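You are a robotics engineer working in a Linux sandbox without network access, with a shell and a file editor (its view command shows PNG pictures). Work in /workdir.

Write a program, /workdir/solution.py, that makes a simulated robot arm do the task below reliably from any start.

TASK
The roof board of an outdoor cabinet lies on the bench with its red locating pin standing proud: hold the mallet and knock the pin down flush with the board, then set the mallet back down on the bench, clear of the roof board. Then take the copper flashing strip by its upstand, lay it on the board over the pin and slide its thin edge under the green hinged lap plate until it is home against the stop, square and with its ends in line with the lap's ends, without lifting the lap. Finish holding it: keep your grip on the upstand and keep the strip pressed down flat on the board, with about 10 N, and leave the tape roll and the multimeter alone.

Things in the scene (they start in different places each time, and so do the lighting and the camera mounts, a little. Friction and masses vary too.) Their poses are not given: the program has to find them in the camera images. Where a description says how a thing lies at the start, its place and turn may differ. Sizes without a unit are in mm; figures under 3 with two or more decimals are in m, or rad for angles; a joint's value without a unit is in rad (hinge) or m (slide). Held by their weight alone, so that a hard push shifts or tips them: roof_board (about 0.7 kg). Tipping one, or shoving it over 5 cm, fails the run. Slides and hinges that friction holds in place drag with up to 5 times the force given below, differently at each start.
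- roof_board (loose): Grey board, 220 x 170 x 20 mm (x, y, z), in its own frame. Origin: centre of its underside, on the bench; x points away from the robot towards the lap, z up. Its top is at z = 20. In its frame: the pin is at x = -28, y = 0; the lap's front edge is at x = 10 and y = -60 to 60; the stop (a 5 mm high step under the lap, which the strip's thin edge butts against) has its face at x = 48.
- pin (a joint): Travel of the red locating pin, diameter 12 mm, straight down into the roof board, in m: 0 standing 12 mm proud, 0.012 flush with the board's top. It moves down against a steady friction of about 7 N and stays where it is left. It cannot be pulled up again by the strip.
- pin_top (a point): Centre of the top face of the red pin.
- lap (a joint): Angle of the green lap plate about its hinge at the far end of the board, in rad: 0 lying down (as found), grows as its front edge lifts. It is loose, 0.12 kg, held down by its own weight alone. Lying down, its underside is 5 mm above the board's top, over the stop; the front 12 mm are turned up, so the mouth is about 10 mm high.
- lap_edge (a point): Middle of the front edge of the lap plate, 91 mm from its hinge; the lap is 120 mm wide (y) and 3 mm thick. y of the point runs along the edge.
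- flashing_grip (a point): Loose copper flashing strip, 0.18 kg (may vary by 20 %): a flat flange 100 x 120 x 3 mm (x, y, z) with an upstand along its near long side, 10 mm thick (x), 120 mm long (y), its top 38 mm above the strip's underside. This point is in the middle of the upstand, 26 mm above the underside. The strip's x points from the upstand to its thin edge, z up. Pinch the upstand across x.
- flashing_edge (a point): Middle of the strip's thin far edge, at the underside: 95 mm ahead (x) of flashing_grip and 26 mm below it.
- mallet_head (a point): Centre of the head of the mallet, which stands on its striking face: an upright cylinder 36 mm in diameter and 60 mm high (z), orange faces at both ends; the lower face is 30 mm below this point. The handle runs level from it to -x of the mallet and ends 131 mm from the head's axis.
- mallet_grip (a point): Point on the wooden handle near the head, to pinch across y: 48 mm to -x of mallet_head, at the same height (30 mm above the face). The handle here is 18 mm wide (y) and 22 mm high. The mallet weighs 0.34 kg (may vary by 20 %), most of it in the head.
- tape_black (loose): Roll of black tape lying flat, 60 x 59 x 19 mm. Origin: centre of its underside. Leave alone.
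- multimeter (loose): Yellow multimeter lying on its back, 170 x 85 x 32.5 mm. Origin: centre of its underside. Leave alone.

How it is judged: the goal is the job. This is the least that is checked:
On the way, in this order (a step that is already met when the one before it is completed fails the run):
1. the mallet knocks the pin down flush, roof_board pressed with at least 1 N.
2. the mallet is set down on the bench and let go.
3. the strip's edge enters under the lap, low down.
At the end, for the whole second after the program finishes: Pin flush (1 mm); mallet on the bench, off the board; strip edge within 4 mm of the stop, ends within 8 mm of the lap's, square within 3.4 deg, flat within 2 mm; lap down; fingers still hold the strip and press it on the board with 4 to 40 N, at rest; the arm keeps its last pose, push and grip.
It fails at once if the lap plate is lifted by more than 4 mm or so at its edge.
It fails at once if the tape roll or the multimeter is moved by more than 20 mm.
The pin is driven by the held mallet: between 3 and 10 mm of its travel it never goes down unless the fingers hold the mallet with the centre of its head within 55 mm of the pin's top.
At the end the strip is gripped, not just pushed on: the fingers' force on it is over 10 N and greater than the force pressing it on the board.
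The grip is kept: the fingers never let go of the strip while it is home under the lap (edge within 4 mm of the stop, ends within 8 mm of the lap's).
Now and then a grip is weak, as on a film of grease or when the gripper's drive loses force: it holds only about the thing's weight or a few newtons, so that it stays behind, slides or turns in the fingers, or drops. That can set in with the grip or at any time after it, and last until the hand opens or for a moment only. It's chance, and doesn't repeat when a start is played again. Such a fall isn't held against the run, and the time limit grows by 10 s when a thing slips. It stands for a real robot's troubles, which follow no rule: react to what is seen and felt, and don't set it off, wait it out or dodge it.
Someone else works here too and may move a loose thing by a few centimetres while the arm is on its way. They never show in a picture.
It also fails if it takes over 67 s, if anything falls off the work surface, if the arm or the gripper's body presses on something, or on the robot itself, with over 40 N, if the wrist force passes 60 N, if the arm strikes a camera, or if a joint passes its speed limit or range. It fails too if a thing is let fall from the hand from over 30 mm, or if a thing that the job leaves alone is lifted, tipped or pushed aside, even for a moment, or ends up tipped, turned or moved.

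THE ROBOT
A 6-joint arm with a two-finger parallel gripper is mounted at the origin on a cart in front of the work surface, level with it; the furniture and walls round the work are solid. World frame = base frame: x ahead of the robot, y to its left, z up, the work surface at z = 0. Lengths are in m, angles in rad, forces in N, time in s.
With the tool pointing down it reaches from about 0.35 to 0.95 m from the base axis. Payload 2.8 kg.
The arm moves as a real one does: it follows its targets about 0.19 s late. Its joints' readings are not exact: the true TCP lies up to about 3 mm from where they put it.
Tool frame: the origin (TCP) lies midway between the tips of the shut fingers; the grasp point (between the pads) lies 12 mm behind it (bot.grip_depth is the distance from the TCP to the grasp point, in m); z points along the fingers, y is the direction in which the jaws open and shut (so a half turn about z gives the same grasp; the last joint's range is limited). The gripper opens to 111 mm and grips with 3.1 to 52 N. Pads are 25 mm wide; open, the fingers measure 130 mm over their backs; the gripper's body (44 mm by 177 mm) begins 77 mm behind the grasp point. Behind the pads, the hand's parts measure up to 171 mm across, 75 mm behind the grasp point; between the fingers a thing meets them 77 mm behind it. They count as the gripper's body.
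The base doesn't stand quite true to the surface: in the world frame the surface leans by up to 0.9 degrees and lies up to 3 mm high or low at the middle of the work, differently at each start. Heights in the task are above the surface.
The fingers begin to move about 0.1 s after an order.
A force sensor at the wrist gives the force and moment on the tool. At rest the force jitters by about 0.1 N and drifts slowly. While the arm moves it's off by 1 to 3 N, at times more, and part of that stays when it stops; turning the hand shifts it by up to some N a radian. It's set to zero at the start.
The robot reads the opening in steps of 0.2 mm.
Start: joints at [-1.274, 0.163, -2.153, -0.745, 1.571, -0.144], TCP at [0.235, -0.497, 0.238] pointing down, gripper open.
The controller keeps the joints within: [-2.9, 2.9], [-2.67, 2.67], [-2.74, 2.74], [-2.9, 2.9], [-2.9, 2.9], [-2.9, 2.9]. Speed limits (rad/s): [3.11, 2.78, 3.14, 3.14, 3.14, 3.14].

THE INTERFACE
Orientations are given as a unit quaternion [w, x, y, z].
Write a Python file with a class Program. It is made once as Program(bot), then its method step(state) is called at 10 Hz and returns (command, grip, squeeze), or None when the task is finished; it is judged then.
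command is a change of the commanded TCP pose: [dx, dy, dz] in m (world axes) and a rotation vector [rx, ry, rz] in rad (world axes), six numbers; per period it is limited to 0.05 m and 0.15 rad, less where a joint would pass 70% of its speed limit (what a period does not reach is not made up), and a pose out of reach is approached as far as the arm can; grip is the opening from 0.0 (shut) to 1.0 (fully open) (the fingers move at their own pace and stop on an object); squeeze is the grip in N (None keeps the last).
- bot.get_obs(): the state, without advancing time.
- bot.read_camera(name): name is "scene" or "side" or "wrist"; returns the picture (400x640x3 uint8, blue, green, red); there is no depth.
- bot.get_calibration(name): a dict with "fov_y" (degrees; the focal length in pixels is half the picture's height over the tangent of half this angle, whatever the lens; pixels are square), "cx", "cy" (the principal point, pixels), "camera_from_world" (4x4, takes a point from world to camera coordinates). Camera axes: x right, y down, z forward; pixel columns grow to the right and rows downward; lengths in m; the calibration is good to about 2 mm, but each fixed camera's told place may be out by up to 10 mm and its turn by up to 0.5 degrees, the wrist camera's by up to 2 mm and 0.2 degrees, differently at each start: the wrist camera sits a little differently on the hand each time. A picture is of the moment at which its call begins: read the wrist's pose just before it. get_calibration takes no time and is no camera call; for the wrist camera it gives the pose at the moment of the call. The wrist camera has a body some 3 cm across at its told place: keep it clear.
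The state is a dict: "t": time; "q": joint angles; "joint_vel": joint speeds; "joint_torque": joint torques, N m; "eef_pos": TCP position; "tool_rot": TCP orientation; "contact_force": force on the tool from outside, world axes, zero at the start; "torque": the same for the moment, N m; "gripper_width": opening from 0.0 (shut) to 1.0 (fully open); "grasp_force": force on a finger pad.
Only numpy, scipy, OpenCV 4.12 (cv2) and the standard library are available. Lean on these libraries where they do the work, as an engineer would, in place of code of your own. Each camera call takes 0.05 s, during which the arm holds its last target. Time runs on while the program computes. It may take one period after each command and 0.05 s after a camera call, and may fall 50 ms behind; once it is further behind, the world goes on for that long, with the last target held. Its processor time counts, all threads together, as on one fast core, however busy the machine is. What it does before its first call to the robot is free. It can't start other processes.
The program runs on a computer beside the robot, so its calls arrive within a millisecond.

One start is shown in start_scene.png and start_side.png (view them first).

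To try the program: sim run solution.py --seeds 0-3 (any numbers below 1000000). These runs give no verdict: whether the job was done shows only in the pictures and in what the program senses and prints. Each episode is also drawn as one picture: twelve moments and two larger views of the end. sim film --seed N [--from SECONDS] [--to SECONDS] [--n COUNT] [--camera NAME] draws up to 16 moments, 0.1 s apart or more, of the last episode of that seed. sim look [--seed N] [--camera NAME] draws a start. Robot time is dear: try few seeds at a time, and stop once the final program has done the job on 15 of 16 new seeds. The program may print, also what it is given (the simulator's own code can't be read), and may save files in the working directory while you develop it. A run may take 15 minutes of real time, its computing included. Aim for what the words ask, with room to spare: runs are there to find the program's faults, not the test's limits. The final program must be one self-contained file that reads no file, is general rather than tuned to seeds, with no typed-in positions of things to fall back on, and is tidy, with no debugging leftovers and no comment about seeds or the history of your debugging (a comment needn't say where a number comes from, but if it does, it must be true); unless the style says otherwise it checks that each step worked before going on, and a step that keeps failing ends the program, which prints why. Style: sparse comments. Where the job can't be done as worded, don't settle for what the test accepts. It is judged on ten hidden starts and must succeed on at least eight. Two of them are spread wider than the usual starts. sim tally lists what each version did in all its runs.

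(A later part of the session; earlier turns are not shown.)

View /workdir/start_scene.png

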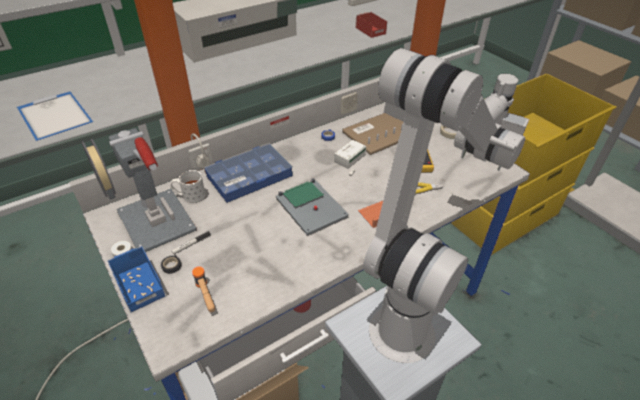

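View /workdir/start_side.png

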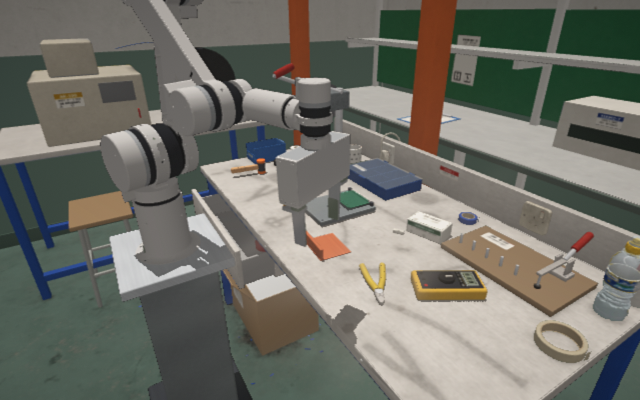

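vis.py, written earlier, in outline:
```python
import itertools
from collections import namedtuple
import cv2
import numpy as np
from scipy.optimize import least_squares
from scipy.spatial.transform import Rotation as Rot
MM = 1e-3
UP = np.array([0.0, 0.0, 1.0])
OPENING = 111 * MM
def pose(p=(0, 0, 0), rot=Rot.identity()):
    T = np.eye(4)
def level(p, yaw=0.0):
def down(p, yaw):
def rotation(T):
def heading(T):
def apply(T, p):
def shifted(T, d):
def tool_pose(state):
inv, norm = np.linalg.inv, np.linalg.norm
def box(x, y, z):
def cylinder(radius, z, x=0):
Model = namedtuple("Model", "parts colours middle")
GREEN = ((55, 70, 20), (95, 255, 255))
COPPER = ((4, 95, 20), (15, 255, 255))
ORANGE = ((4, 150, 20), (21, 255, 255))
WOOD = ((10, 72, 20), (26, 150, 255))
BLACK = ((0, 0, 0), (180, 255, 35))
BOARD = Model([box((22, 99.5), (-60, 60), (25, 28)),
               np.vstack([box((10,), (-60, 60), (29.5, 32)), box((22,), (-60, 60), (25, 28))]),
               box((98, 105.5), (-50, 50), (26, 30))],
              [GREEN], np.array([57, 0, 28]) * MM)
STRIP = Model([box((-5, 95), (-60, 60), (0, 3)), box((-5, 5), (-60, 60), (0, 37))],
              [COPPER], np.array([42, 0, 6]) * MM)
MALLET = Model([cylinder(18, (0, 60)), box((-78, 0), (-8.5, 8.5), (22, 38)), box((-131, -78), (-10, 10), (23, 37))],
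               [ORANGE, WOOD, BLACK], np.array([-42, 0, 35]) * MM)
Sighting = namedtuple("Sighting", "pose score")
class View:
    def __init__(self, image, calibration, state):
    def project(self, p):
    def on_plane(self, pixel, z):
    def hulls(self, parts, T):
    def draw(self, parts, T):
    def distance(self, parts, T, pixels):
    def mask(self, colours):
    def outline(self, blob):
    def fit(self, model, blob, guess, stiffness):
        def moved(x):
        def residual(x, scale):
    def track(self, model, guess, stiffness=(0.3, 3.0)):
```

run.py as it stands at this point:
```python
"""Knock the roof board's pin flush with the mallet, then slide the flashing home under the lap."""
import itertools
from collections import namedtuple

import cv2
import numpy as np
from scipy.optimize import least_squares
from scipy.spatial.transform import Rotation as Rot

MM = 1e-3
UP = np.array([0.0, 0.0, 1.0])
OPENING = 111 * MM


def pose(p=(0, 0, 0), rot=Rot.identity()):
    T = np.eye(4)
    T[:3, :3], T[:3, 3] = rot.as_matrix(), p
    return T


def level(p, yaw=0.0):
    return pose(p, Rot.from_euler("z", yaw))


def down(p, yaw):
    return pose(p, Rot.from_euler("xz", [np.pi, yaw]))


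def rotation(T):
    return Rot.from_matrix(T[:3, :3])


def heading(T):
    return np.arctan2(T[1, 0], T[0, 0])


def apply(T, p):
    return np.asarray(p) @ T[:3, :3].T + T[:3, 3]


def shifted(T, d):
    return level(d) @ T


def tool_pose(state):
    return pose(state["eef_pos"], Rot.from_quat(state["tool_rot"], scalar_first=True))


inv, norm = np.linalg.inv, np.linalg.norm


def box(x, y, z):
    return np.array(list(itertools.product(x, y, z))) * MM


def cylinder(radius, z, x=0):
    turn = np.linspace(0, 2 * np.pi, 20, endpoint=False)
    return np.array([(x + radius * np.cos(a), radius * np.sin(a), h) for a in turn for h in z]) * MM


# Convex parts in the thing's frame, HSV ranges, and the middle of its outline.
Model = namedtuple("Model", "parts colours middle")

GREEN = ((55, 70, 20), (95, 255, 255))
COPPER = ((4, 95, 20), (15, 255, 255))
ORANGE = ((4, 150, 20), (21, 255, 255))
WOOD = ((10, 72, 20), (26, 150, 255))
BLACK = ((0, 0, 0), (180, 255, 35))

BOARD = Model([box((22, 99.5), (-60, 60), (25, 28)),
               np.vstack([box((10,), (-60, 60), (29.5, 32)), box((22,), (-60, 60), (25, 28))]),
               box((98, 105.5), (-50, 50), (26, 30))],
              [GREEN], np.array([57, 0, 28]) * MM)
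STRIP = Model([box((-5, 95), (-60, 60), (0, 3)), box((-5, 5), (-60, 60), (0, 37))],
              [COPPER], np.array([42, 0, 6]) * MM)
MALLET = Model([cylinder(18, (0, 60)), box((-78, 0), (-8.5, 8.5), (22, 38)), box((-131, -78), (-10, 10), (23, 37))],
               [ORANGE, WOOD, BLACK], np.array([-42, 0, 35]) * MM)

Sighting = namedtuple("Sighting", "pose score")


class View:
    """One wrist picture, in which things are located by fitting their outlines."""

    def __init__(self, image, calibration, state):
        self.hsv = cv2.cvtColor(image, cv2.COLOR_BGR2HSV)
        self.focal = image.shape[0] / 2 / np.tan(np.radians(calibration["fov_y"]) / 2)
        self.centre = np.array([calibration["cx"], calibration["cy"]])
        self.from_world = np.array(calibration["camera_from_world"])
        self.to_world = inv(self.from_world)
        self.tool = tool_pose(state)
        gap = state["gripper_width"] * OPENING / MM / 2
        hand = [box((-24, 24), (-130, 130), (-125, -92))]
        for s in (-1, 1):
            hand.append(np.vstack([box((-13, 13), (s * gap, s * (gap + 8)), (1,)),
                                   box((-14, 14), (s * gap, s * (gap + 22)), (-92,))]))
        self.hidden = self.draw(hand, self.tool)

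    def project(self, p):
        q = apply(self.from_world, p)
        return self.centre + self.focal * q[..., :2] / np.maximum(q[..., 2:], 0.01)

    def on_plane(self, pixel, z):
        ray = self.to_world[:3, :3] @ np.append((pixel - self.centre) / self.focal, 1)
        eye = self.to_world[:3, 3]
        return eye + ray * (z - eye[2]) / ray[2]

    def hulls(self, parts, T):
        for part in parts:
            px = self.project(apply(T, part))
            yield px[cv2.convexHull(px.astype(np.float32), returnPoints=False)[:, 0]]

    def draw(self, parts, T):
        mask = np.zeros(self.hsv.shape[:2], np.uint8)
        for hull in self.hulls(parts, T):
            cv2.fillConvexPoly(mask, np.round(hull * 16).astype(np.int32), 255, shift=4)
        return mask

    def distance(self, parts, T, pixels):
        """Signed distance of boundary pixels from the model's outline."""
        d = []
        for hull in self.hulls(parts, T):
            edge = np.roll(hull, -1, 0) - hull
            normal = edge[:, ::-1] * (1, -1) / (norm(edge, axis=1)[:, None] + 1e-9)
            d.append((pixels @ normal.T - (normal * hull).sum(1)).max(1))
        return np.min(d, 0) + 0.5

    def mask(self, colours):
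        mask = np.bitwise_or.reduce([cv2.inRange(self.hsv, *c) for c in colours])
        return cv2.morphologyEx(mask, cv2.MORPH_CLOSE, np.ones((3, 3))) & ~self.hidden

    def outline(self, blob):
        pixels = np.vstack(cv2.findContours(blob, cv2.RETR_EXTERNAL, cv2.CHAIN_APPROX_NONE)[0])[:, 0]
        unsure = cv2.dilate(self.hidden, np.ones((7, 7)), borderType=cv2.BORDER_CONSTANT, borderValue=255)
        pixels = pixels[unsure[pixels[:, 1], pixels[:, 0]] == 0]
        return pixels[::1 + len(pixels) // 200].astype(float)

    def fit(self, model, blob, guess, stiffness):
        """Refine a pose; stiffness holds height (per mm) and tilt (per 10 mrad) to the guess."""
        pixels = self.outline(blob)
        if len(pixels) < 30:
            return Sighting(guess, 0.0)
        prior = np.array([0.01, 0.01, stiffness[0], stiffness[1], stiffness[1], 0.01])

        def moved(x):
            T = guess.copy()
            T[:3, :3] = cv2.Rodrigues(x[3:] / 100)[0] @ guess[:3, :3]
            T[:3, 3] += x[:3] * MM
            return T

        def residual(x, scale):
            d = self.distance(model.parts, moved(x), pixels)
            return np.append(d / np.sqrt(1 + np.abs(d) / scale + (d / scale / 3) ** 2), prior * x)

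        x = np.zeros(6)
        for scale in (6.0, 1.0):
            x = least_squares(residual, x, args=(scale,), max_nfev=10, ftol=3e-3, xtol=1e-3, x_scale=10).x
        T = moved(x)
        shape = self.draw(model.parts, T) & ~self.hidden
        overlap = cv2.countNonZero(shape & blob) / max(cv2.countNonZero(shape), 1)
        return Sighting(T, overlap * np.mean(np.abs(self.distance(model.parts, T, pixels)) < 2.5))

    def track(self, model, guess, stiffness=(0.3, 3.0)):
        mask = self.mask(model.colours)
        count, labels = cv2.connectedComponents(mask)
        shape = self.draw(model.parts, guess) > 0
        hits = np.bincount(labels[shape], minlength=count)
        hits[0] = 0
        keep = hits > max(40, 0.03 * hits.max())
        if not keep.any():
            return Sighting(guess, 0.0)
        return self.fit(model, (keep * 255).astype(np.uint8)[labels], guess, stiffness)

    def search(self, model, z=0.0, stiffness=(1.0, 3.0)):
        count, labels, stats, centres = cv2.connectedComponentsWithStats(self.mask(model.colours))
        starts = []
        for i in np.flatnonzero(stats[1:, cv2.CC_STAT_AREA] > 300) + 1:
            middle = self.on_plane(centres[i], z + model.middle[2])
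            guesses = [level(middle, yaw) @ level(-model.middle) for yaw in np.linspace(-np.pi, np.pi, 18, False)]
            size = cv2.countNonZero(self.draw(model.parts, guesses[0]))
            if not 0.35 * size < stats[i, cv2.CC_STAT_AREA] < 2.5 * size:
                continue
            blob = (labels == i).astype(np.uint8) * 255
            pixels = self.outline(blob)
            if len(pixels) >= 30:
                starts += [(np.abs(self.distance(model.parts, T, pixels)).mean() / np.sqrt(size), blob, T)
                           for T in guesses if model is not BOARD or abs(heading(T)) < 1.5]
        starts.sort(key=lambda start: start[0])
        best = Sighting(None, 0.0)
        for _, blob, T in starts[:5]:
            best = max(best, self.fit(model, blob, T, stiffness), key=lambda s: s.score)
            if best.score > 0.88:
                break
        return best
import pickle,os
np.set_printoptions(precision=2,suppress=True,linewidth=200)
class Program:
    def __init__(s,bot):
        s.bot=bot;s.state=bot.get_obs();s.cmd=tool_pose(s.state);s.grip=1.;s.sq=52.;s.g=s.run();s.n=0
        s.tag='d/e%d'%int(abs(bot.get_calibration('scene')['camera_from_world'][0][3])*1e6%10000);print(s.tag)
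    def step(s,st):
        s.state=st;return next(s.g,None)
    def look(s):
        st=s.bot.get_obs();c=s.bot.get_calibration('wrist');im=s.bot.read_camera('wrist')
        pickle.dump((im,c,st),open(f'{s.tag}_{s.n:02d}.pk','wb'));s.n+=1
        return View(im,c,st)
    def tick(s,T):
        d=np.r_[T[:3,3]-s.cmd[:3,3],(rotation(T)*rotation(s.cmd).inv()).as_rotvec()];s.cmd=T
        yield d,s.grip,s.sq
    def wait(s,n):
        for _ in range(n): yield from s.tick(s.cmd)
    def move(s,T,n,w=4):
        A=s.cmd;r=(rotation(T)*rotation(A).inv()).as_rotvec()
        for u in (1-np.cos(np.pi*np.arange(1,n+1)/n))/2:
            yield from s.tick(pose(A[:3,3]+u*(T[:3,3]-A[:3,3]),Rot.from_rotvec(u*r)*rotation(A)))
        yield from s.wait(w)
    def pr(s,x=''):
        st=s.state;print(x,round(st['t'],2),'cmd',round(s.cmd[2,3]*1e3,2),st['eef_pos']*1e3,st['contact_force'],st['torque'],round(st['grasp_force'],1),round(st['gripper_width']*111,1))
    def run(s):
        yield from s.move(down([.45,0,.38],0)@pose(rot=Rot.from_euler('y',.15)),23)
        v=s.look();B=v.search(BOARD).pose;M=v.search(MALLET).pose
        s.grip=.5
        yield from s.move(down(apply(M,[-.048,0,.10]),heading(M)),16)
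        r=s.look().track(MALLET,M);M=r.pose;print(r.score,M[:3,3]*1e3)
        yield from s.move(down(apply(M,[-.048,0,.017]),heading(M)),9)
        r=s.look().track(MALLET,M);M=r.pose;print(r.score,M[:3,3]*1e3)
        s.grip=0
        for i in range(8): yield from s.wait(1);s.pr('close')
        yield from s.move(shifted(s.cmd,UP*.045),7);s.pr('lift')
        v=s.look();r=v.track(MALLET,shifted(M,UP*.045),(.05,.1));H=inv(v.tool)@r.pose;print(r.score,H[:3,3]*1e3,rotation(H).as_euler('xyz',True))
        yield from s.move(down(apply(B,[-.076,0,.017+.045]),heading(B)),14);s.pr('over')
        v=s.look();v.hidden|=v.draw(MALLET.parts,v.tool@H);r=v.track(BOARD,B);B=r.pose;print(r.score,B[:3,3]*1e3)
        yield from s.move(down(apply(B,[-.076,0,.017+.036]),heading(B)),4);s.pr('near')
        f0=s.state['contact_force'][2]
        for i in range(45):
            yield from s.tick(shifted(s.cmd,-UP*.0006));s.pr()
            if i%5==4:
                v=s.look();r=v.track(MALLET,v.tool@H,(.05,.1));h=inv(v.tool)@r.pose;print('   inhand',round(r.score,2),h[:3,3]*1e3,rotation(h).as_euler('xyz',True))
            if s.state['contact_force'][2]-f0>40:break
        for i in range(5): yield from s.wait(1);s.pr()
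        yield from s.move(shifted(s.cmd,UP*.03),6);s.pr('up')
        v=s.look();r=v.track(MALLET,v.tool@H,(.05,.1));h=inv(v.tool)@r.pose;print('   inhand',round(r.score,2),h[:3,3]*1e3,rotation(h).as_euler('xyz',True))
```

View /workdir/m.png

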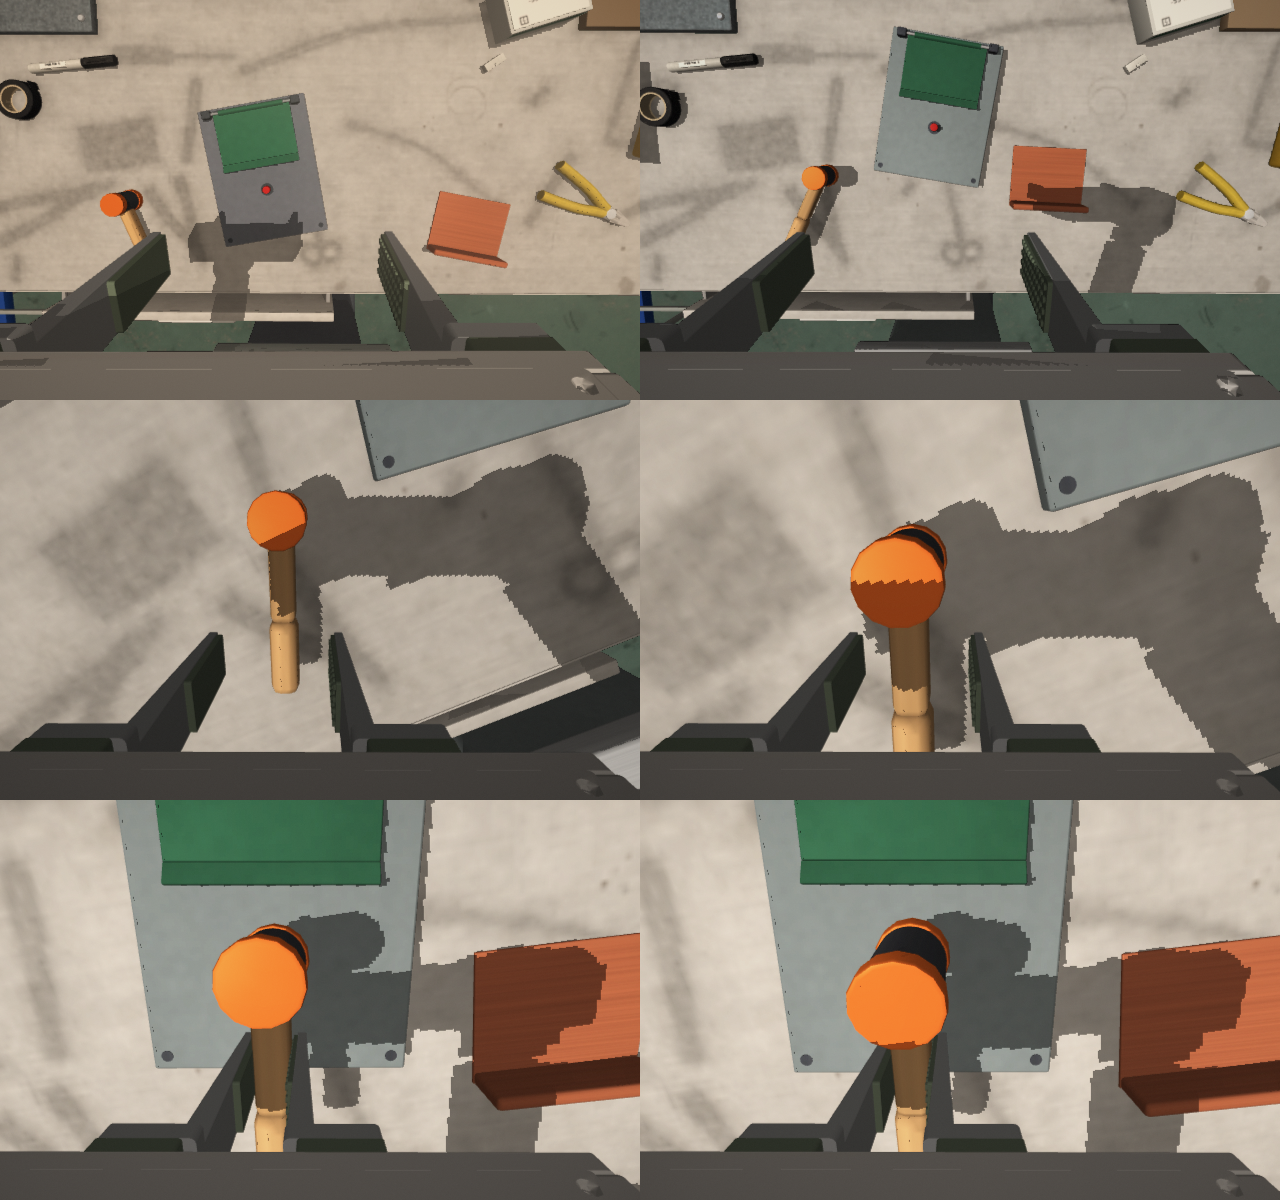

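```bash
cd /workdir; cat > t4.py <<'E'
from vis import *
import pickle,glob
np.set_printoptions(precision=2,suppress=True,linewidth=200)
def wb(im):
    px=im[:340:6,::6].reshape(-1,3).astype(np.float32)
    px=px[(px.min(1)>.55*px.max(1))&(px.max(1)<250)&(px[:,2]>=px[:,0])]
    px=px[px.sum(1)>=np.median(px.sum(1))]
    w=np.median(px,0);return cv2.transform(im,np.diag(w.min()/w)),w
out=[]
for f in ['e9513_00','e9513_04','e2750_00','e2750_02','e2750_12','p1752_2_wrist']:
    im,c,st=pickle.load(open('d/'+f+'.pk','rb'));b,w=wb(im);print(f,w)
    h=cv2.cvtColor(b,cv2.COLOR_BGR2HSV)
    hist=cv2.calcHist([h[:345]],[0,1],(h[:345,:,2]>25).astype(np.uint8),[30,64],[0,30,0,256])
    H=cv2.resize(cv2.applyColorMap(np.uint8(np.clip(np.log1p(hist)*40,0,255)),cv2.COLORMAP_INFERNO),(512,400),interpolation=0)
    for s in range(0,256,50):cv2.putText(H,str(s),(s*2,395),0,.4,(255,255,255))
    for s in range(0,30,5):cv2.putText(H,str(s),(490,int(s*400/30)+10),0,.4,(255,255,255))
    out.append(np.hstack([cv2.resize(cv2.applyColorMap(h[...,1],cv2.COLORMAP_TURBO),(640,400)),H]))
cv2.imwrite('m.png',cv2.resize(np.vstack([np.hstack(out[i:i+2]) for i in (0,2,4)]),None,fx=.85,fy=.85))
E
python3 t4.py
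```

View /workdir/m.png

```text
e9513_00 [152. 173. 191.]
e9513_04 [162. 183. 201.]
e2750_00 [159. 172. 183.]
e2750_02 [167. 181. 192.]
e2750_12 [186. 201. 212.]
p1752_2_wrist [149. 160. 167.]
```

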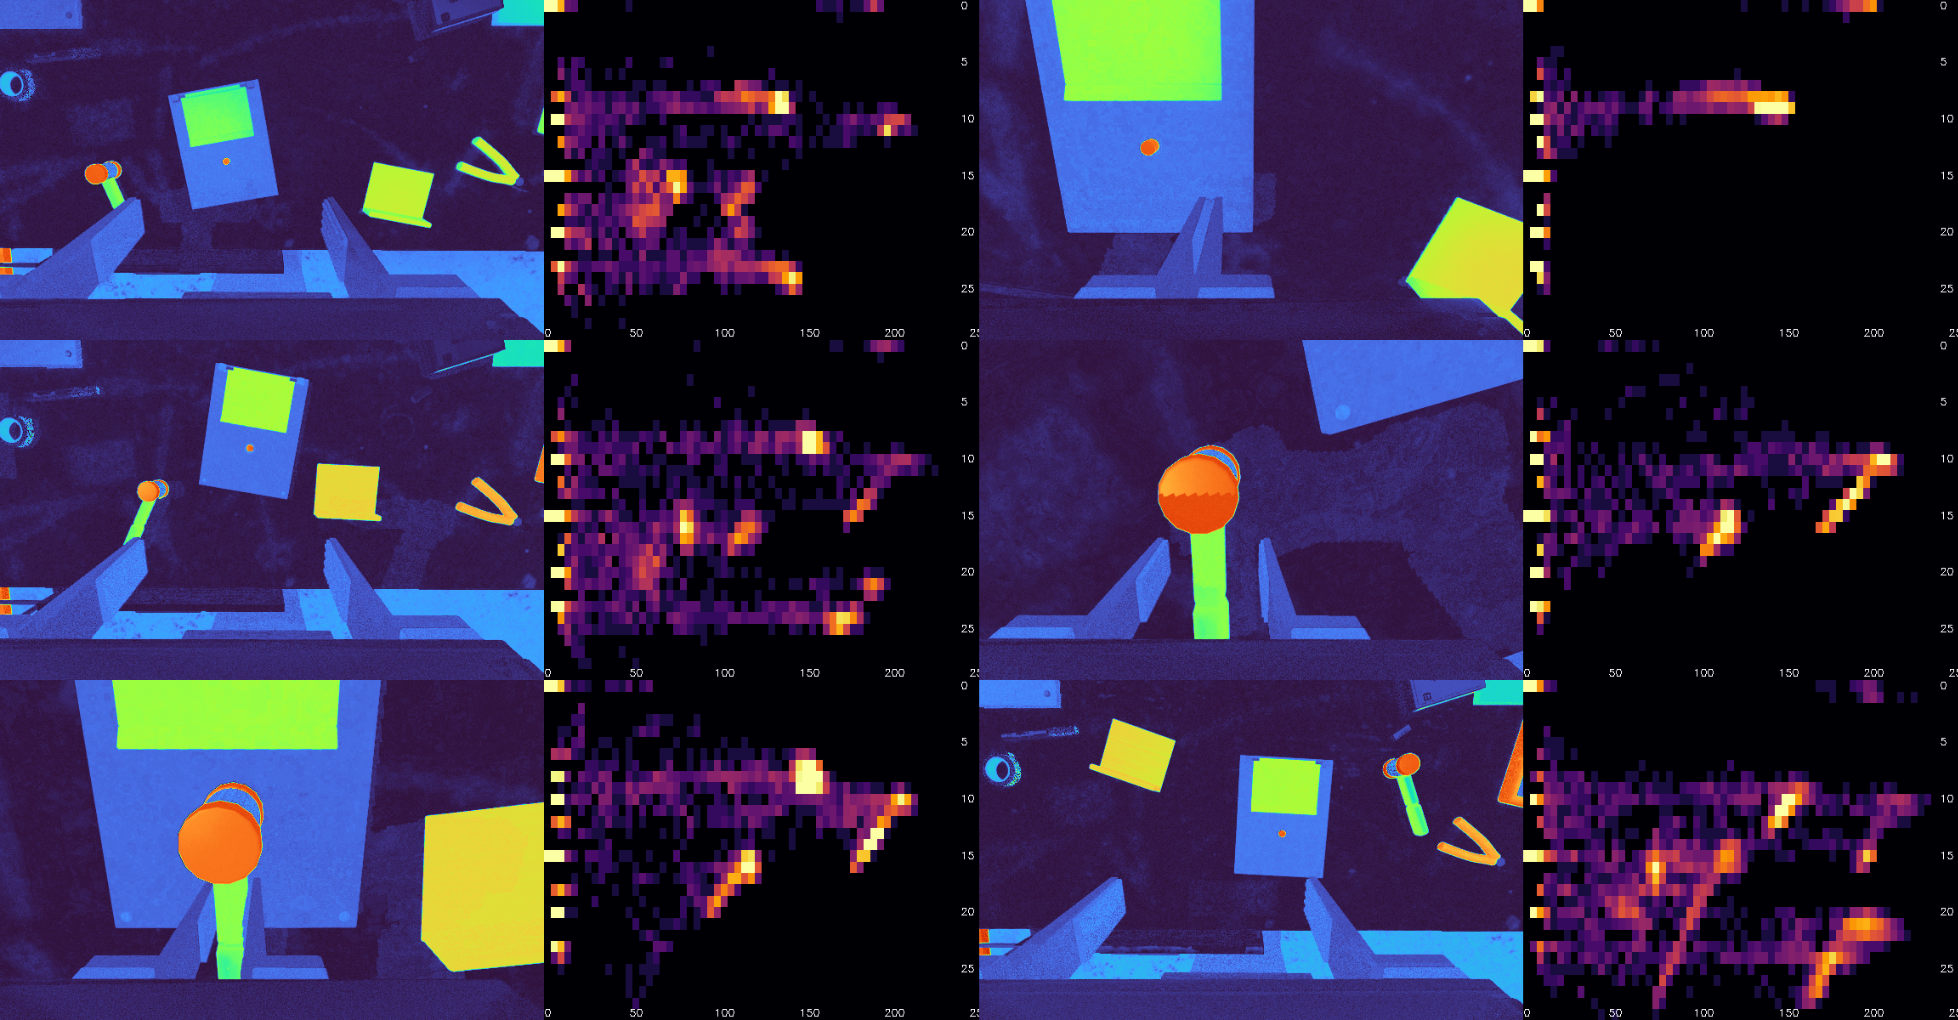

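```bash
cd /workdir; cat > solution.py <<'E'
"""Knock the roof board's pin flush with the mallet, then slide the flashing home under the lap."""
import itertools
from collections import namedtuple

import cv2
import numpy as np
from numpy.linalg import inv, norm
from scipy.optimize import least_squares
from scipy.spatial.transform import Rotation as Rot

MM = 1e-3
DEG = np.pi / 180
UP = np.array([0.0, 0.0, 1.0])

OPENING = 111 * MM
SQUEEZE = 52.0
SENSOR = np.array([0, 0, -200]) * MM  # force sensor in the tool frame
WRIST_TURN = 2.7

BOARD_HALF = np.array([110, 85]) * MM
BOARD_TOP = 20 * MM
PIN_X, PIN_PROUD = -28 * MM, 12 * MM
LAP_X, STOP_X = 10 * MM, 48 * MM
LAY_X = -4 * MM  # where the strip's edge is laid: past the pin, short of the lap
EDGE = np.array([95, 0, 0]) * MM
LOW, HIGH = 14 * MM, 41 * MM  # carrying heights over the bench and over the board
PRESS = 10.0


def pose(p=(0, 0, 0), rot=Rot.identity()):
    T = np.eye(4)
    T[:3, :3], T[:3, 3] = rot.as_matrix(), p
    return T


def level(p, yaw=0.0):
    return pose(p, Rot.from_euler("z", yaw))


def down(p, yaw):
    return pose(p, Rot.from_euler("xz", [np.pi, yaw]))


def pitched(angle):
    return pose(rot=Rot.from_euler("y", angle))


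def rotation(T):
    return Rot.from_matrix(T[:3, :3])


def heading(T):
    return np.arctan2(T[1, 0], T[0, 0])


def tilt(T):
    return np.arccos(min(abs(T[2, 2]), 1.0))


def levelled(T):
    return level(T[:3, 3], heading(T))


def shifted(T, d):
    return level(d) @ T


def apply(T, p):
    return np.asarray(p) @ T[:3, :3].T + T[:3, 3]


def between(A, B):
    """Translation and rotation vector, in world axes, that take A to B."""
    return B[:3, 3] - A[:3, 3], (rotation(B) * rotation(A).inv()).as_rotvec()


def near(A, B, distance, angle):
    d, r = between(A, B)
    return norm(d) < distance and norm(r) < angle


def tool_pose(state):
    return pose(state["eef_pos"], Rot.from_quat(state["tool_rot"], scalar_first=True))


def box(x, y, z):
    return np.array(list(itertools.product(x, y, z))) * MM


def cylinder(radius, z):
    turn = np.linspace(0, 2 * np.pi, 20, endpoint=False)
    return np.array([(radius * np.cos(a), radius * np.sin(a), h) for a in turn for h in z]) * MM


def lap_mask(view):
    return view.colour((55, 75, 15), (92, 255, 255))


def copper_mask(view):
    return view.colour((4, 70, 15), (15, 255, 255))


def mallet_mask(view):
    """Wood and orange, with the black middle of the head filled in between its two faces."""
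    mask = view.colour((6, 55, 15), (19, 255, 255)) | view.colour((20, 55, 15), (29, 125, 255))
    faces = cv2.findContours(view.colour((6, 172, 15), (19, 255, 255)), cv2.RETR_EXTERNAL, cv2.CHAIN_APPROX_SIMPLE)[0]
    reach = 0.06 * view.focal / (view.to_world[2, 3] - 0.06)
    faces = sorted((f for f in faces if len(f) > 7), key=len)[-8:]
    for a, b in itertools.combinations(faces, 2):
        both = np.vstack([a, b])
        if cv2.minEnclosingCircle(both)[1] < 0.65 * reach:
            cv2.fillConvexPoly(mask, cv2.convexHull(both), 255)
    return mask


# Convex parts and outline middle in the thing's frame (origin on its underside), and the TCP in a grasp.
Model = namedtuple("Model", "parts mask middle grasp")
Sighting = namedtuple("Sighting", "model pose score")

BOARD = Model([box((22, 99.5), (-60, 60), (25, 28)),
               np.vstack([box((10,), (-60, 60), (29.5, 32)), box((22,), (-60, 60), (25, 28))]),
               box((98, 105.5), (-50, 50), (26, 30))],
              lap_mask, np.array([57, 0, 28]) * MM, None)
STRIP = Model([box((-5, 95), (-60, 60), (0, 3)), box((-5, 5), (-60, 60), (0, 37))],
              copper_mask, np.array([42, 0, 6]) * MM, down((0, 0, 12 * MM), np.pi / 2))
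# The handle is pinched close to the head: on a longer lever a stiff pin turns it in the pads.
MALLET = Model([cylinder(18, (0, 60)), box((-78, 0), (-8.5, 8.5), (22, 38)), box((-131, -78), (-10, 10), (23, 37))],
               mallet_mask, np.array([-42, 0, 35]) * MM, down((-35 * MM, 0, 16 * MM), 0))
TOPPLED = Model([(part - (0, 0, 30 * MM))[:, [0, 2, 1]] + (0, 0, 18 * MM) for part in MALLET.parts],
                mallet_mask, np.array([-35, 0, 20]) * MM, down((-37 * MM, 0, 7 * MM), 0))

# How firmly a fit is held to its guess, in pixels per mm of height and per 10 mrad of tilt.
RESTING, FREE = (0.3, 3.0), (0.05, 0.1)


def white_balance(image):
    """Channel gains that make the bench grey."""
    px = image[:340:6, ::6].reshape(-1, 3).astype(float)
    px = px[(px.min(1) > 0.5 * px.max(1)) & (px.min(1) < 250)]
    bench = np.median(px[px.sum(1) >= np.median(px.sum(1))], axis=0)
    return bench.min() / bench


class View:
    """One wrist picture, in which things are located by fitting their outlines."""

    def __init__(self, image, calibration, state, gains):
        self.image = cv2.transform(image, np.diag(gains))
        self.hsv = cv2.cvtColor(self.image, cv2.COLOR_BGR2HSV)
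        self.focal = image.shape[0] / 2 / np.tan(calibration["fov_y"] * DEG / 2)
        self.centre = np.array([calibration["cx"], calibration["cy"]])
        self.from_world = np.array(calibration["camera_from_world"])
        self.to_world = inv(self.from_world)
        self.tool = tool_pose(state)
        gap = state["gripper_width"] * OPENING / MM / 2
        hand = [box((-24, 24), (-130, 130), (-125, -92))]
        for s in (-1, 1):
            hand.append(np.vstack([box((-13, 13), (s * gap, s * (gap + 8)), (1,)),
                                   box((-14, 14), (s * gap, s * (gap + 22)), (-92,))]))
        self.hidden = self.draw(hand, self.tool)

    def colour(self, low, high):
        return cv2.inRange(self.hsv, low, high)

    def project(self, p):
        q = apply(self.from_world, p)
        return self.centre + self.focal * q[..., :2] / np.maximum(q[..., 2:], 0.01)

    def on_plane(self, pixel, z):
        ray = self.to_world[:3, :3] @ np.append((pixel - self.centre) / self.focal, 1)
        eye = self.to_world[:3, 3]
        return eye + ray * (z - eye[2]) / ray[2]

    def hulls(self, parts, T):
        for part in parts:
            px = self.project(apply(T, part))
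            yield px[cv2.convexHull(px.astype(np.float32), returnPoints=False)[:, 0]]

    def draw(self, parts, T, margin=0):
        mask = np.zeros(np.add(self.hsv.shape[:2], 2 * margin), np.uint8)
        for hull in self.hulls(parts, T):
            cv2.fillConvexPoly(mask, np.round((hull + margin) * 16).astype(np.int32), 255, shift=4)
        return mask

    def distance(self, parts, T, pixels):
        """Signed distance of a blob's boundary pixels from the model's outline."""
        d = []
        for hull in self.hulls(parts, T):
            edge = np.roll(hull, -1, 0) - hull
            normal = edge[:, ::-1] * (1, -1) / (norm(edge, axis=1)[:, None] + 1e-9)
            d.append((pixels @ normal.T - (normal * hull).sum(1)).max(1))
        return np.min(d, 0) + 0.5

    @staticmethod
    def outline(blob, hidden):
        pixels = np.vstack(cv2.findContours(blob, cv2.RETR_EXTERNAL, cv2.CHAIN_APPROX_NONE)[0])[:, 0]
        unsure = cv2.dilate(hidden, np.ones((7, 7)), borderType=cv2.BORDER_CONSTANT, borderValue=255)
        pixels = pixels[unsure[pixels[:, 1], pixels[:, 0]] == 0]
        return pixels[::1 + len(pixels) // 200].astype(float)

    def fit(self, model, blob, hidden, guess, firmness):
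        pixels = self.outline(blob, hidden)
        if len(pixels) < 30:
            return Sighting(model, guess, 0.0)
        prior = np.array([0.01, 0.01, firmness[0], firmness[1], firmness[1], 0.01])

        def moved(x):
            T = guess.copy()
            T[:3, :3] = cv2.Rodrigues(x[3:] / 100)[0] @ guess[:3, :3]
            T[:3, 3] += x[:3] * MM
            return T

        def residual(x, scale):
            d = self.distance(model.parts, moved(x), pixels)
            return np.append(d / np.sqrt(1 + np.abs(d) / scale + (d / scale / 3) ** 2), prior * x)

        x = np.zeros(6)
        for scale in (6.0, 1.0):
            x = least_squares(residual, x, args=(scale,), max_nfev=10, ftol=3e-3, xtol=1e-3, x_scale=10).x
        T = moved(x)
        shape = self.draw(model.parts, T) & ~hidden
        filled = cv2.countNonZero(shape & blob) / max(cv2.countNonZero(shape), 1)
        return Sighting(model, T, filled * np.mean(np.abs(self.distance(model.parts, T, pixels)) < 2.5))

    def blobs(self, model, hidden):
        mask = cv2.morphologyEx(model.mask(self), cv2.MORPH_CLOSE, np.ones((3, 3)))
        return cv2.connectedComponentsWithStats(mask & ~hidden)

    def track(self, model, guess, firmness=RESTING, behind=None):
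        hidden = self.hidden if behind is None else self.hidden | behind
        count, labels, _, _ = self.blobs(model, hidden)
        hits = np.bincount(labels[self.draw(model.parts, guess) > 0], minlength=count)
        hits[0] = 0
        keep = hits > max(40, 0.03 * hits.max())
        if not keep.any():
            return Sighting(model, guess, 0.0)
        return self.fit(model, (keep * 255).astype(np.uint8)[labels], hidden, guess, firmness)

    def search(self, model, z, firmness=RESTING):
        _, labels, stats, centres = self.blobs(model, self.hidden)
        yaws = np.arange(-80, 81, 20) if model is BOARD else np.arange(-180, 180, 20)
        starts = []
        for i in np.flatnonzero(stats[1:, cv2.CC_STAT_AREA] > 300) + 1:
            middle = self.on_plane(centres[i], z + model.middle[2])
            guesses = [level(middle, yaw * DEG) @ level(-model.middle) for yaw in yaws]
            size = cv2.countNonZero(self.draw(model.parts, guesses[0], margin=200))
            if not 0.5 * size < stats[i, cv2.CC_STAT_AREA] < 2.5 * size:
                continue
            blob = (labels == i).astype(np.uint8) * 255
            pixels = self.outline(blob, self.hidden)
            if len(pixels) >= 30:
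                starts += [(np.abs(self.distance(model.parts, T, pixels)).mean() / np.sqrt(size), blob, T)
                           for T in guesses]
        best = Sighting(model, None, 0.0)
        for _, blob, T in sorted(starts, key=lambda start: start[0])[:5]:
            best = max(best, self.fit(model, blob, self.hidden, T, firmness), key=lambda s: s.score)
            if best.score > 0.9:
                break
        return best

    def find(self, models, last=None):
        """The best sighting of a thing in any of its resting postures, or None."""
        def sightings():
            if last is not None:
                yield self.track(last.model, levelled(last.pose))
            for model in models:
                yield self.search(model, 0.0)
            if last is not None and last.model is not BOARD:
                yield self.track(last.model, last.pose, FREE)
                for model in models:
                    yield self.search(model, BOARD_TOP, FREE)

        best = Sighting(None, None, 0.0)
        for seen in sightings():
            if seen.score > best.score + 0.05 and -0.015 < seen.pose[2, 3] < 0.05 and tilt(seen.pose) < 40 * DEG:
                best = seen
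            if best.score > 0.87:
                break
        return best if best.score > 0.6 else None

    def pin_height(self, board):
        """How proud the pin stands, from the length of its outline seen at a slant; None if unseen."""
        foot = board @ level((PIN_X, 0, BOARD_TOP))
        red = self.colour((0, 110, 15), (5, 255, 255)) | self.colour((170, 110, 15), (180, 255, 255))
        red &= self.draw([cylinder(12, (0, 14))], foot)
        if cv2.countNonZero(red) < 60:
            return None
        pixels = self.outline(red, self.hidden)
        if len(pixels) < 25:
            return None

        def residual(x):
            return self.distance([cylinder(x[2], (0, x[3]))], shifted(foot, (x[0] * MM, x[1] * MM, 0)), pixels)

        return abs(least_squares(residual, [0, 0, 6, 3], loss="soft_l1", max_nfev=25).x[3]) * MM


class Failure(Exception):
    """The job cannot go on."""


class Setback(Exception):
    """A step went wrong, and can be tried again with a fresh grip."""


class Program:
    POSTURES = {"board": [BOARD], "mallet": [MALLET, TOPPLED], "strip": [STRIP]}

    def __init__(self, bot):
        self.bot = bot
        self.state = bot.get_obs()
        self.target = tool_pose(self.state)
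        self.grip = 0.0
        self.gains = None
        self.seen = {}
        self.holding = None  # name of the thing in the hand
        self.in_hand = None  # its pose in the tool frame
        self.zero = (np.zeros(3), np.zeros(3))
        self.flush_z = None
        self.pin_proud = PIN_PROUD
        self.script = self.job()

    def step(self, state):
        self.state = state
        try:
            return next(self.script, None)
        except Failure as why:
            print(f"Giving up: {why}")
            return None

    # Motion and force

    @property
    def tool(self):
        return tool_pose(self.state)

    @property
    def force(self):
        return np.array(self.state["contact_force"]) - self.zero[0]

    def tare(self):
        self.zero = np.array(self.state["contact_force"]), np.array(self.state["torque"])

    def tick(self, T):
        command = np.concatenate(between(self.target, T))
        self.target = T
        yield command, self.grip, SQUEEZE

    def wait(self, periods):
        for _ in range(periods):
            yield from self.tick(self.target)

    def path(self, goal, speed=0.4):
        start = self.target
        d, r = between(start, goal)
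        periods = max(norm(d) * 15.7 / speed, norm(r) * 13, np.sqrt(norm(d) / 0.002), np.sqrt(norm(r) * 50), 1)
        periods = int(np.ceil(periods))
        for u in (1 - np.cos(np.pi * np.arange(1, periods + 1) / periods)) / 2:
            yield pose(start[:3, 3] + u * d, Rot.from_rotvec(u * r) * rotation(start))

    def settle(self):
        yield from self.wait(3)
        for _ in range(6):
            if np.abs(self.state["joint_vel"]).max() < 0.03:
                break
            yield from self.wait(1)
        # What the controller cut from a command is never made up.
        if not near(self.tool, self.target, 4 * MM, 1 * DEG):
            self.target = self.tool

    def move(self, goal, speed=0.4, settle=True, guard=15.0):
        """Move in a straight line; back off and return False on running into something."""
        self.tare()
        for T in itertools.chain(self.path(goal, speed), [goal] * 2 * settle):
            yield from self.tick(T)
            if norm(self.force) > guard:
                yield from self.tick(shifted(self.tool, self.force / norm(self.force) * 5 * MM))
                yield from self.settle()
                return False
        if settle:
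            yield from self.wait(1)
            if not near(self.tool, self.target, 4 * MM, 1 * DEG):
                yield from self.settle()
        return True

    def touch_down(self, travel, step, threshold):
        self.tare()
        for _ in range(int(travel / step)):
            yield from self.tick(shifted(self.target, -UP * step))
            if self.force[2] > threshold:
                return True
        return False

    def rise(self, z):
        if self.target[2, 3] < z - 5 * MM:
            yield from self.move(shifted(self.target, UP * (z - self.target[2, 3])), settle=False)

    # Seeing

    def look(self):
        state, calibration = self.bot.get_obs(), self.bot.get_calibration("wrist")
        image = self.bot.read_camera("wrist")
        if self.gains is None:
            self.gains = white_balance(image)
        return View(image, calibration, state, self.gains)

    def spot(self, name, view):
        seen = view.find(self.POSTURES[name], self.seen.get(name))
        if seen:
            self.seen[name] = seen
        return seen is not None

    @property
    def board(self):
        return levelled(self.seen["board"].pose)

    def survey(self, names):
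        self.grip = 0.0
        yield from self.rise(0.12)
        for bearing in (0.0, 0.45, -0.45):
            vantage = level((0, 0, 0), bearing) @ down((0.45, 0, 0.38), 0) @ pitched(0.15)
            yield from self.move(vantage)
            view = self.look()
            names = [name for name in names if not self.spot(name, view)]
            if not names:
                return
        raise Failure(f"cannot find the {' or the '.join(names)}")

    def clearance(self, model, T):
        """Horizontal gap between a thing and the board."""
        points = apply(inv(self.board) @ T, np.vstack(model.parts))[:, :2]
        return norm(np.maximum(np.abs(points) - BOARD_HALF, 0), axis=1).min()

    # Holding

    def grasp_pose(self, name):
        model, T, _ = self.seen[name]
        grasp = (T if tilt(T) > 4 * DEG else levelled(T)) @ model.grasp
        turn = np.arctan2(grasp[1, 3], grasp[0, 3]) - heading(grasp)
        if abs((turn + np.pi) % (2 * np.pi) - np.pi) > WRIST_TURN:
            grasp = grasp @ level((0, 0, 0), np.pi)
        return grasp

    def pick(self, name):
        for _ in range(5):
            self.grip = 0.45
            grasp = self.grasp_pose(name)
            hover = shifted(grasp, UP * 0.075)
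            yield from self.rise(hover[2, 3])
            yield from self.move(hover)
            if not self.spot(name, self.look()):
                yield from self.survey([name])
                continue
            if not near(self.grasp_pose(name), grasp, 12 * MM, 10 * DEG):
                continue
            if not (yield from self.move(self.grasp_pose(name), guard=8.0)):
                continue
            if not self.spot(name, self.look()) or not near(self.grasp_pose(name), self.tool, 7 * MM, 6 * DEG):
                continue
            if not near(self.grasp_pose(name), self.tool, 2 * MM, 2 * DEG):
                yield from self.move(self.grasp_pose(name), guard=8.0)
            break
        else:
            raise Failure(f"cannot get the fingers round the {name}")
        self.grip = 0.0
        for _ in range(10):
            yield from self.wait(1)
            if self.state["grasp_force"] > 0.8 * SQUEEZE:
                break
        yield from self.wait(1)
        self.holding, self.in_hand = name, inv(self.tool) @ self.seen[name].pose
        self.check_grip(self.look(), 8 * MM, 8 * DEG, update=True)
        yield from self.move(shifted(self.target, UP * LOW))
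        self.check_grip(self.look(), update=True)

    def feel_grip(self):
        if self.state["gripper_width"] * OPENING < 5 * MM or self.state["grasp_force"] < 0.4 * SQUEEZE:
            raise Setback(f"the grip on the {self.holding} gave way")

    def check_grip(self, view, distance=3 * MM, angle=4 * DEG, update=False):
        """Pose of the held thing in a view; raises if it has shifted in the fingers."""
        self.feel_grip()
        model = self.seen[self.holding].model
        expected = view.tool @ self.in_hand
        seen = view.track(model, expected, FREE, lap_mask(view) if model is STRIP else None)
        if seen.score < 0.6 or not near(seen.pose, expected, distance, angle):
            raise Setback(f"the {self.holding} slipped in the fingers")
        self.seen[self.holding] = seen
        if update:
            self.in_hand = inv(view.tool) @ seen.pose
        return seen.pose

    def carry(self, goal):
        """Bring the held thing over its goal, never higher than it has to be."""
        model = self.seen[self.holding].model
        floor = self.board[2, 3]
        start = self.target @ self.in_hand

        def lifted(tool):
            T = tool @ self.in_hand
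            away = np.clip((self.clearance(model, T) - 0.045) / 0.04, 0, 1)
            bench = np.interp(norm(T[:2, 3] - self.board[:2, 3]), (0.1, 0.2), (floor, min(start[2, 3] - LOW, goal[2, 3])))
            return shifted(tool, UP * (max(floor + HIGH - away * (HIGH - LOW), bench + LOW) - T[2, 3]))

        first = lifted(self.target)
        steps = list(self.path(first)) if first[2, 3] > self.target[2, 3] + 5 * MM else []
        steps += [lifted(T) for T in self.path(goal @ inv(self.in_hand), speed=0.3)]
        self.tare()
        for i, T in enumerate(steps + steps[-1:] * 3):
            yield from self.tick(T)
            self.feel_grip()
            if norm(self.force) > 15:
                yield from self.tick(self.tool)
                raise Setback(f"the {self.holding} ran into something")
            if i % 3 == 2:
                self.check_grip(self.look())

    def bring_to_board(self, place):
        """Carry the held thing over a place given in the board's frame, wherever the board now is."""
        for _ in range(4):
            before = self.board
            yield from self.carry(before @ place)
            view = self.look()
            held = self.check_grip(view, update=True)
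            view.hidden |= view.draw(self.seen[self.holding].model.parts, held)
            if not self.spot("board", view):
                self.seen.pop("board")
                raise Setback("the board is not where it was")
            if near(self.board, before, 8 * MM, 5 * DEG):
                return
        raise Setback("the board keeps moving")

    def let_go(self):
        """Lower the held thing on to whatever is under it, and open."""
        model = self.seen[self.holding].model
        if self.state["gripper_width"] * OPENING > 5 * MM:
            travel = self.target[2, 3] - model.grasp[2, 3] + 4 * MM
            if (yield from self.touch_down(travel, 2 * MM, 2.5)):
                yield from self.tick(self.tool)
        yield from self.release()

    def release(self):
        self.grip = 0.45
        yield from self.wait(4)
        self.holding = None

    # The pin

    def knock(self):
        model = self.seen["mallet"].model
        spot = np.array([-8 * MM if model is MALLET else 0, 0, 0])  # the part of the face that strikes
        place = level((PIN_X, 0, BOARD_TOP)) @ pitched(-0.5 * DEG) @ level(-spot)
        yield from self.bring_to_board(place)
        aim = self.board @ place

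        def face_at(z):
            return shifted(aim, UP * (z - apply(aim, spot)[2])) @ inv(self.in_hand)

        def face_height():
            return apply(self.check_grip(self.look(), 5 * MM, 7 * DEG, update=True), spot)[2]

        if self.flush_z is None:
            top = self.board[2, 3] + BOARD_TOP + PIN_PROUD
            yield from self.move(face_at(top + 3 * MM))
            if not (yield from self.touch_down(9 * MM, 0.5 * MM, 1.8)):
                raise Setback("the mallet did not meet the pin")
            self.flush_z = face_height() - PIN_PROUD
        else:
            yield from self.move(face_at(self.flush_z + self.pin_proud + 5 * MM))
            self.tare()

        sag, drag = 0.5 * MM, None
        for _ in range(8):
            for T in self.path(face_at(self.flush_z + self.pin_proud + 10 * MM)):
                yield from self.tick(T)
                self.feel_grip()
            depth = self.flush_z + max(self.pin_proud - 5 * MM, -0.6 * MM) - sag
            for _ in range(5):
                yield from self.tick(face_at(depth))
                self.feel_grip()
                if norm(self.force) > 48:
                    break
            sag = np.clip(self.tool[2, 3] - self.target[2, 3], 0, 4 * MM)
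            proud = face_height() - self.flush_z
            advance, self.pin_proud = self.pin_proud - proud, min(proud, self.pin_proud)
            bottomed = drag is not None and proud < 1.2 * MM and self.force[2] > drag + 5
            if proud < 0.25 * MM or bottomed or (proud < 1.2 * MM and advance < 0.15 * MM):
                self.pin_proud = 0.0
                return
            drag = max(self.force[2], drag or 0)
            if tilt(self.target) > 20 * DEG:
                break
        yield from self.move(shifted(self.target, UP * 8 * MM), guard=60)
        raise Setback("the pin is not going down")

    def put_mallet_back(self, place):
        model = self.seen["mallet"].model
        outward = place[:3, 3] - self.board[:3, 3]
        outward[2] = 0
        while self.clearance(model, place) < 25 * MM:
            place = shifted(place, outward / norm(outward) * 5 * MM)
        yield from self.carry(place)
        yield from self.move(shifted(place, UP * 3 * MM) @ inv(self.in_hand), settle=False)
        yield from self.let_go()

    def inspect_pin(self):
        side = np.sign(apply(inv(self.board), self.tool[:3, 3])[1])
        yield from self.rise(0.09)
        for side in (side, -side):
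            yield from self.move(self.board @ down((PIN_X - 0.05, side * 0.15, 0.09), 0))
            view = self.look()
            if self.spot("board", view):
                height = view.pin_height(self.board)
                if height is not None:
                    return height
        raise Failure("cannot see the pin")

    def drive_pin(self):
        place, parked = None, False
        for _ in range(5):
            try:
                if self.pin_proud > 0 or not parked:
                    yield from self.pick("mallet")
                    if place is None:
                        place = shifted(levelled(self.seen["mallet"].pose), -UP * LOW)
                    if self.pin_proud > 0:
                        yield from self.knock()
                    yield from self.put_mallet_back(place)
            except Setback as why:
                yield from self.recover(why)
            if self.pin_proud > 0:
                continue
            yield from self.rise(0.09)
            if not self.spot("mallet", self.look()):
                yield from self.survey(["mallet"])
            parked = self.clearance(*self.seen["mallet"][:2]) > 8 * MM
            if parked:
                height = yield from self.inspect_pin()
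                if height < 1.5 * MM:
                    return
                print(f"The pin still stands {height / MM:.1f} mm proud")
                self.pin_proud, self.flush_z = height, self.flush_z - min(height, 1.5 * MM)
        raise Failure("could not get the pin flush and the mallet back on the bench")

    # The flashing

    def bear(self, force, advance=0.0, seat=False):
        """One period of force control on the strip; with seat it also rocks towards lying flat."""
        strip = self.target @ self.in_hand
        f = self.force
        moment = self.state["torque"] - self.zero[1] + np.cross(apply(self.target, SENSOR) - strip[:3, 3], f)
        moment = moment @ strip[:3, :3]
        centre = np.clip(np.array([-moment[1], moment[0], 0]) / max(f[2], 2.0), (-5 * MM, -0.06, 0), (0.095, 0.06, 0))
        off = centre - (0.03, 0, 0)
        self.cop = centre
        rock = np.array([off[1], -off[0], 0]) * 2.0 * DEG * (seat and f[2] > 2.5)
        strip = strip @ level(centre + (advance, 0, 0)) @ pose(rot=Rot.from_rotvec(rock)) @ level(-centre)
        lift = np.clip(0.02 * (f[2] - force), -0.4, 0.4) * MM
        yield from self.tick(shifted(strip, UP * lift) @ inv(self.in_hand))
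        self.feel_grip()
        return abs(off[0]) < 0.028 and abs(off[1]) < 0.035

    def seat(self, force):
        steady = 0
        for i in range(40):
            flat = yield from self.bear(force, seat=True)
            steady = steady + 1 if flat and abs(self.force[2] - force) < 1.5 else 0
            if steady >= 3:
                return
            if i % 5 == 4:
                self.check_grip(self.look())
        raise Setback("the strip will not lie flat")

    def strip_on_board(self):
        """Pose of the strip's thin edge in the board's frame, both from one picture."""
        view = self.look()
        strip = self.check_grip(view)
        seen = view.track(BOARD, self.board)
        if seen.score > 0.6:
            self.seen["board"] = seen
        return inv(self.board) @ strip @ level(EDGE)

    def lay_strip(self):
        place = level((LAY_X, 0, BOARD_TOP)) @ level(-EDGE)
        yield from self.bring_to_board(place)
        yield from self.move(shifted(self.board @ place, UP * 4 * MM) @ inv(self.in_hand))
        if not (yield from self.touch_down(10 * MM, 0.6 * MM, 1.5)):
            raise Setback("the strip did not meet the board")
        yield from self.seat(6.0)

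    def slide_home(self):
        edge = self.strip_on_board()
        if abs(edge[1, 3]) > 3 * MM or abs(heading(edge)) > 1.2 * DEG:
            raise Setback("the strip is not lined up with the lap")
        ahead = self.board[:3, 0]
        steps = int((STOP_X - 3 * MM - edge[0, 3]) / (3.5 * MM)) + 1
        drag = []
        for i in range(steps):
            yield from self.bear(3.0, (STOP_X - 3 * MM - edge[0, 3]) / steps)
            drag.append(-self.force @ ahead)
            if drag[-1] > 14:
                raise Setback("the strip is jammed")
            if i % 5 == 4:
                self.check_grip(self.look())
        for _ in range(14):
            yield from self.bear(3.0, 0.5 * MM)
            if -self.force @ ahead > np.median(drag) + 3:
                break

    def press_home(self):
        yield from self.seat(PRESS)
        yield from self.wait(3)
        edge = self.strip_on_board()
        if abs(edge[0, 3] - STOP_X) > 2.5 * MM or abs(edge[1, 3]) > 4 * MM or abs(heading(edge)) > 2 * DEG:
            raise Setback("the strip is not home")
        if abs(self.force[2] - PRESS) > 3:
            raise Setback("the press on the strip does not hold")

    def withdraw_strip(self):
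        """Draw the strip out from under the lap, still gripped."""
        edge = apply(inv(self.board) @ self.target @ self.in_hand, EDGE)
        if edge[0] > LAY_X + 5 * MM and edge[2] < BOARD_TOP + 8 * MM and abs(edge[1]) < 0.03:
            yield from self.move(shifted(self.tool, self.board[:3, 0] * (LAY_X - edge[0])), speed=0.1, guard=30)

    def fit_strip(self):
        for _ in range(4):
            try:
                yield from self.pick("strip")
                yield from self.lay_strip()
                yield from self.slide_home()
                yield from self.press_home()
                return
            except Setback as why:
                if "board" in self.seen:
                    yield from self.withdraw_strip()
                yield from self.recover(why)
        raise Failure("could not get the strip home")

    def recover(self, why):
        print(f"{self.state['t']:.1f} s: {why}")
        yield from self.wait(2)
        yield from self.let_go()
        if "board" not in self.seen:
            yield from self.survey(["board"])

    def job(self):
        yield from self.survey(list(self.POSTURES))
        yield from self.drive_pin()
        yield from self.fit_strip()
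        print("Done: pin flush, mallet on the bench, strip home and pressed")
E
cat > dev.py <<'E'

import pickle, os, sys
np.set_printoptions(precision=2,suppress=True,linewidth=200)
Base=Program
def stack(g):
    n=[]
    while g is not None and hasattr(g,'gi_code'):
        n.append(g.gi_code.co_name); g=g.gi_yieldfrom
    return '/'.join(x for x in n[1:] if x not in('tick','wait'))
class Program(Base):
    def __init__(s,bot):
        super().__init__(bot)
        s.tag='d/r%04d'%int(abs(bot.get_calibration('scene')['camera_from_world'][0][3])*1e6%10000);print(s.tag)
        os.system=None
        os.makedirs(s.tag,exist_ok=True)
        for f in os.listdir(s.tag): os.remove(s.tag+'/'+f)
        s.log=open(s.tag+'/log.txt','w',buffering=1);s.extra=0;s.pics=[]
    def L(s,*a): print(*a,file=s.log)
    def look(s):
        st,c=s.bot.get_obs(),s.bot.get_calibration('wrist');im=s.bot.read_camera('wrist')
        if s.gains is None: s.gains=white_balance(im)
        s.pics.append(1);pickle.dump((im,c,st,s.gains),open('%s/%05.2f.pk'%(s.tag,st['t']),'wb'))
        return View(im,c,st,s.gains)
    def P(s,T): return '%s %s'%(T[:3,3]*1e3,rotation(T).as_euler('xyz',True))
    def spot(s,name,view):
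        r=super().spot(name,view)
        s.L('   SPOT',name,r,*((round(s.seen[name].score,2),s.P(s.seen[name].pose),'TOPPLED' if s.seen[name].model is TOPPLED else '') if r else ()));return r
    def check_grip(s,view,*a,**k):
        m=s.seen[s.holding].model;e=view.tool@s.in_hand
        try: r=super().check_grip(view,*a,**k)
        except Setback:
            q=view.track(m,e,FREE);s.L('   LOST',round(q.score,2),s.P(inv(e)@q.pose));raise
        s.L('   HELD',round(s.seen[s.holding].score,2),s.P(inv(e)@r),'world',s.P(r));return r
    def strip_on_board(s):
        e=super().strip_on_board();s.L('   EDGE',s.P(e),round(s.seen['board'].score,2));s.edge=e;return e
    def inspect_pin(s):
        h=yield from super().inspect_pin();print('pin seen %.2f at %.1f'%(h*1e3,s.state['t']));return h
    def knock(s):
        yield from super().knock();print('knocked t %.1f flush-vision %.1f force %.1f'%(s.state['t'],(s.flush_z-s.board[2,3]-.02)*1e3,s.force[2]))
    def step(s,st):
        r=None if s.extra else super().step(st)
        s.state=st
        s.L('%.2f'%st['t'],stack(s.script),'cmd',s.target[:3,3]*1e3,'err',(st['eef_pos']-s.target[:3,3])*1e3,'F',s.force,'M',st['torque']-s.zero[1],'g %.0f %.1f'%(st['grasp_force'],st['gripper_width']*111),
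            *(('proud %.2f'%(s.pin_proud*1e3),) if 'knock' in stack(s.script) else ()),*(('cop',s.cop[:2]*1e3) if 'bear' in stack(s.script) else ()))
        if r is None:
            s.extra+=1
            if s.extra==1: s.f0=s.force;print('end t %.1f'%st['t'])
            if s.extra<=11: return np.zeros(6),s.grip,None
            if s.holding=='strip':
                try: e=s.strip_on_board();print('edge',s.P(e),'F',s.f0,'->',s.force,'grasp %.0f'%st['grasp_force'])
                except Setback as w: print('AFTER END',w)
        return r
E
sed -i '/os.system=None/d' dev.py; cat solution.py dev.py > run.py; sim run run.py --seeds 1-2
```

```text
seed 1: ran (32.9 s)
  peaks (forces smoothed over 0.04 s; joint_speed as a share of its limit): {'wrist_N': 45.5, 'joint_speed': 0.37}
  printed:
    d/r9513
    7.3 s: the mallet ran into something
    knocked t 17.7 flush-vision 0.6 force 17.2
    18.1 s: the mallet ran into something
    Giving up: cannot see the pin
    end t 30.4
seed 2: ran (29.0 s)
  peaks (forces smoothed over 0.04 s; joint_speed as a share of its limit): {'wrist_N': 34.5, 'joint_speed': 0.39}; upsets: ['mallet was moved 19 mm at 3.6 s']
  printed:
    d/r2750
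    knocked t 14.1 flush-vision -1.3 force 29.6
    14.4 s: the mallet ran into something
    Giving up: cannot see the pin
    end t 26.6
seed 1 drawn, picture: /workdir/pics/film_7_1.png
seed 2 drawn, picture: /workdir/pics/film_7_2.png
2 run
```

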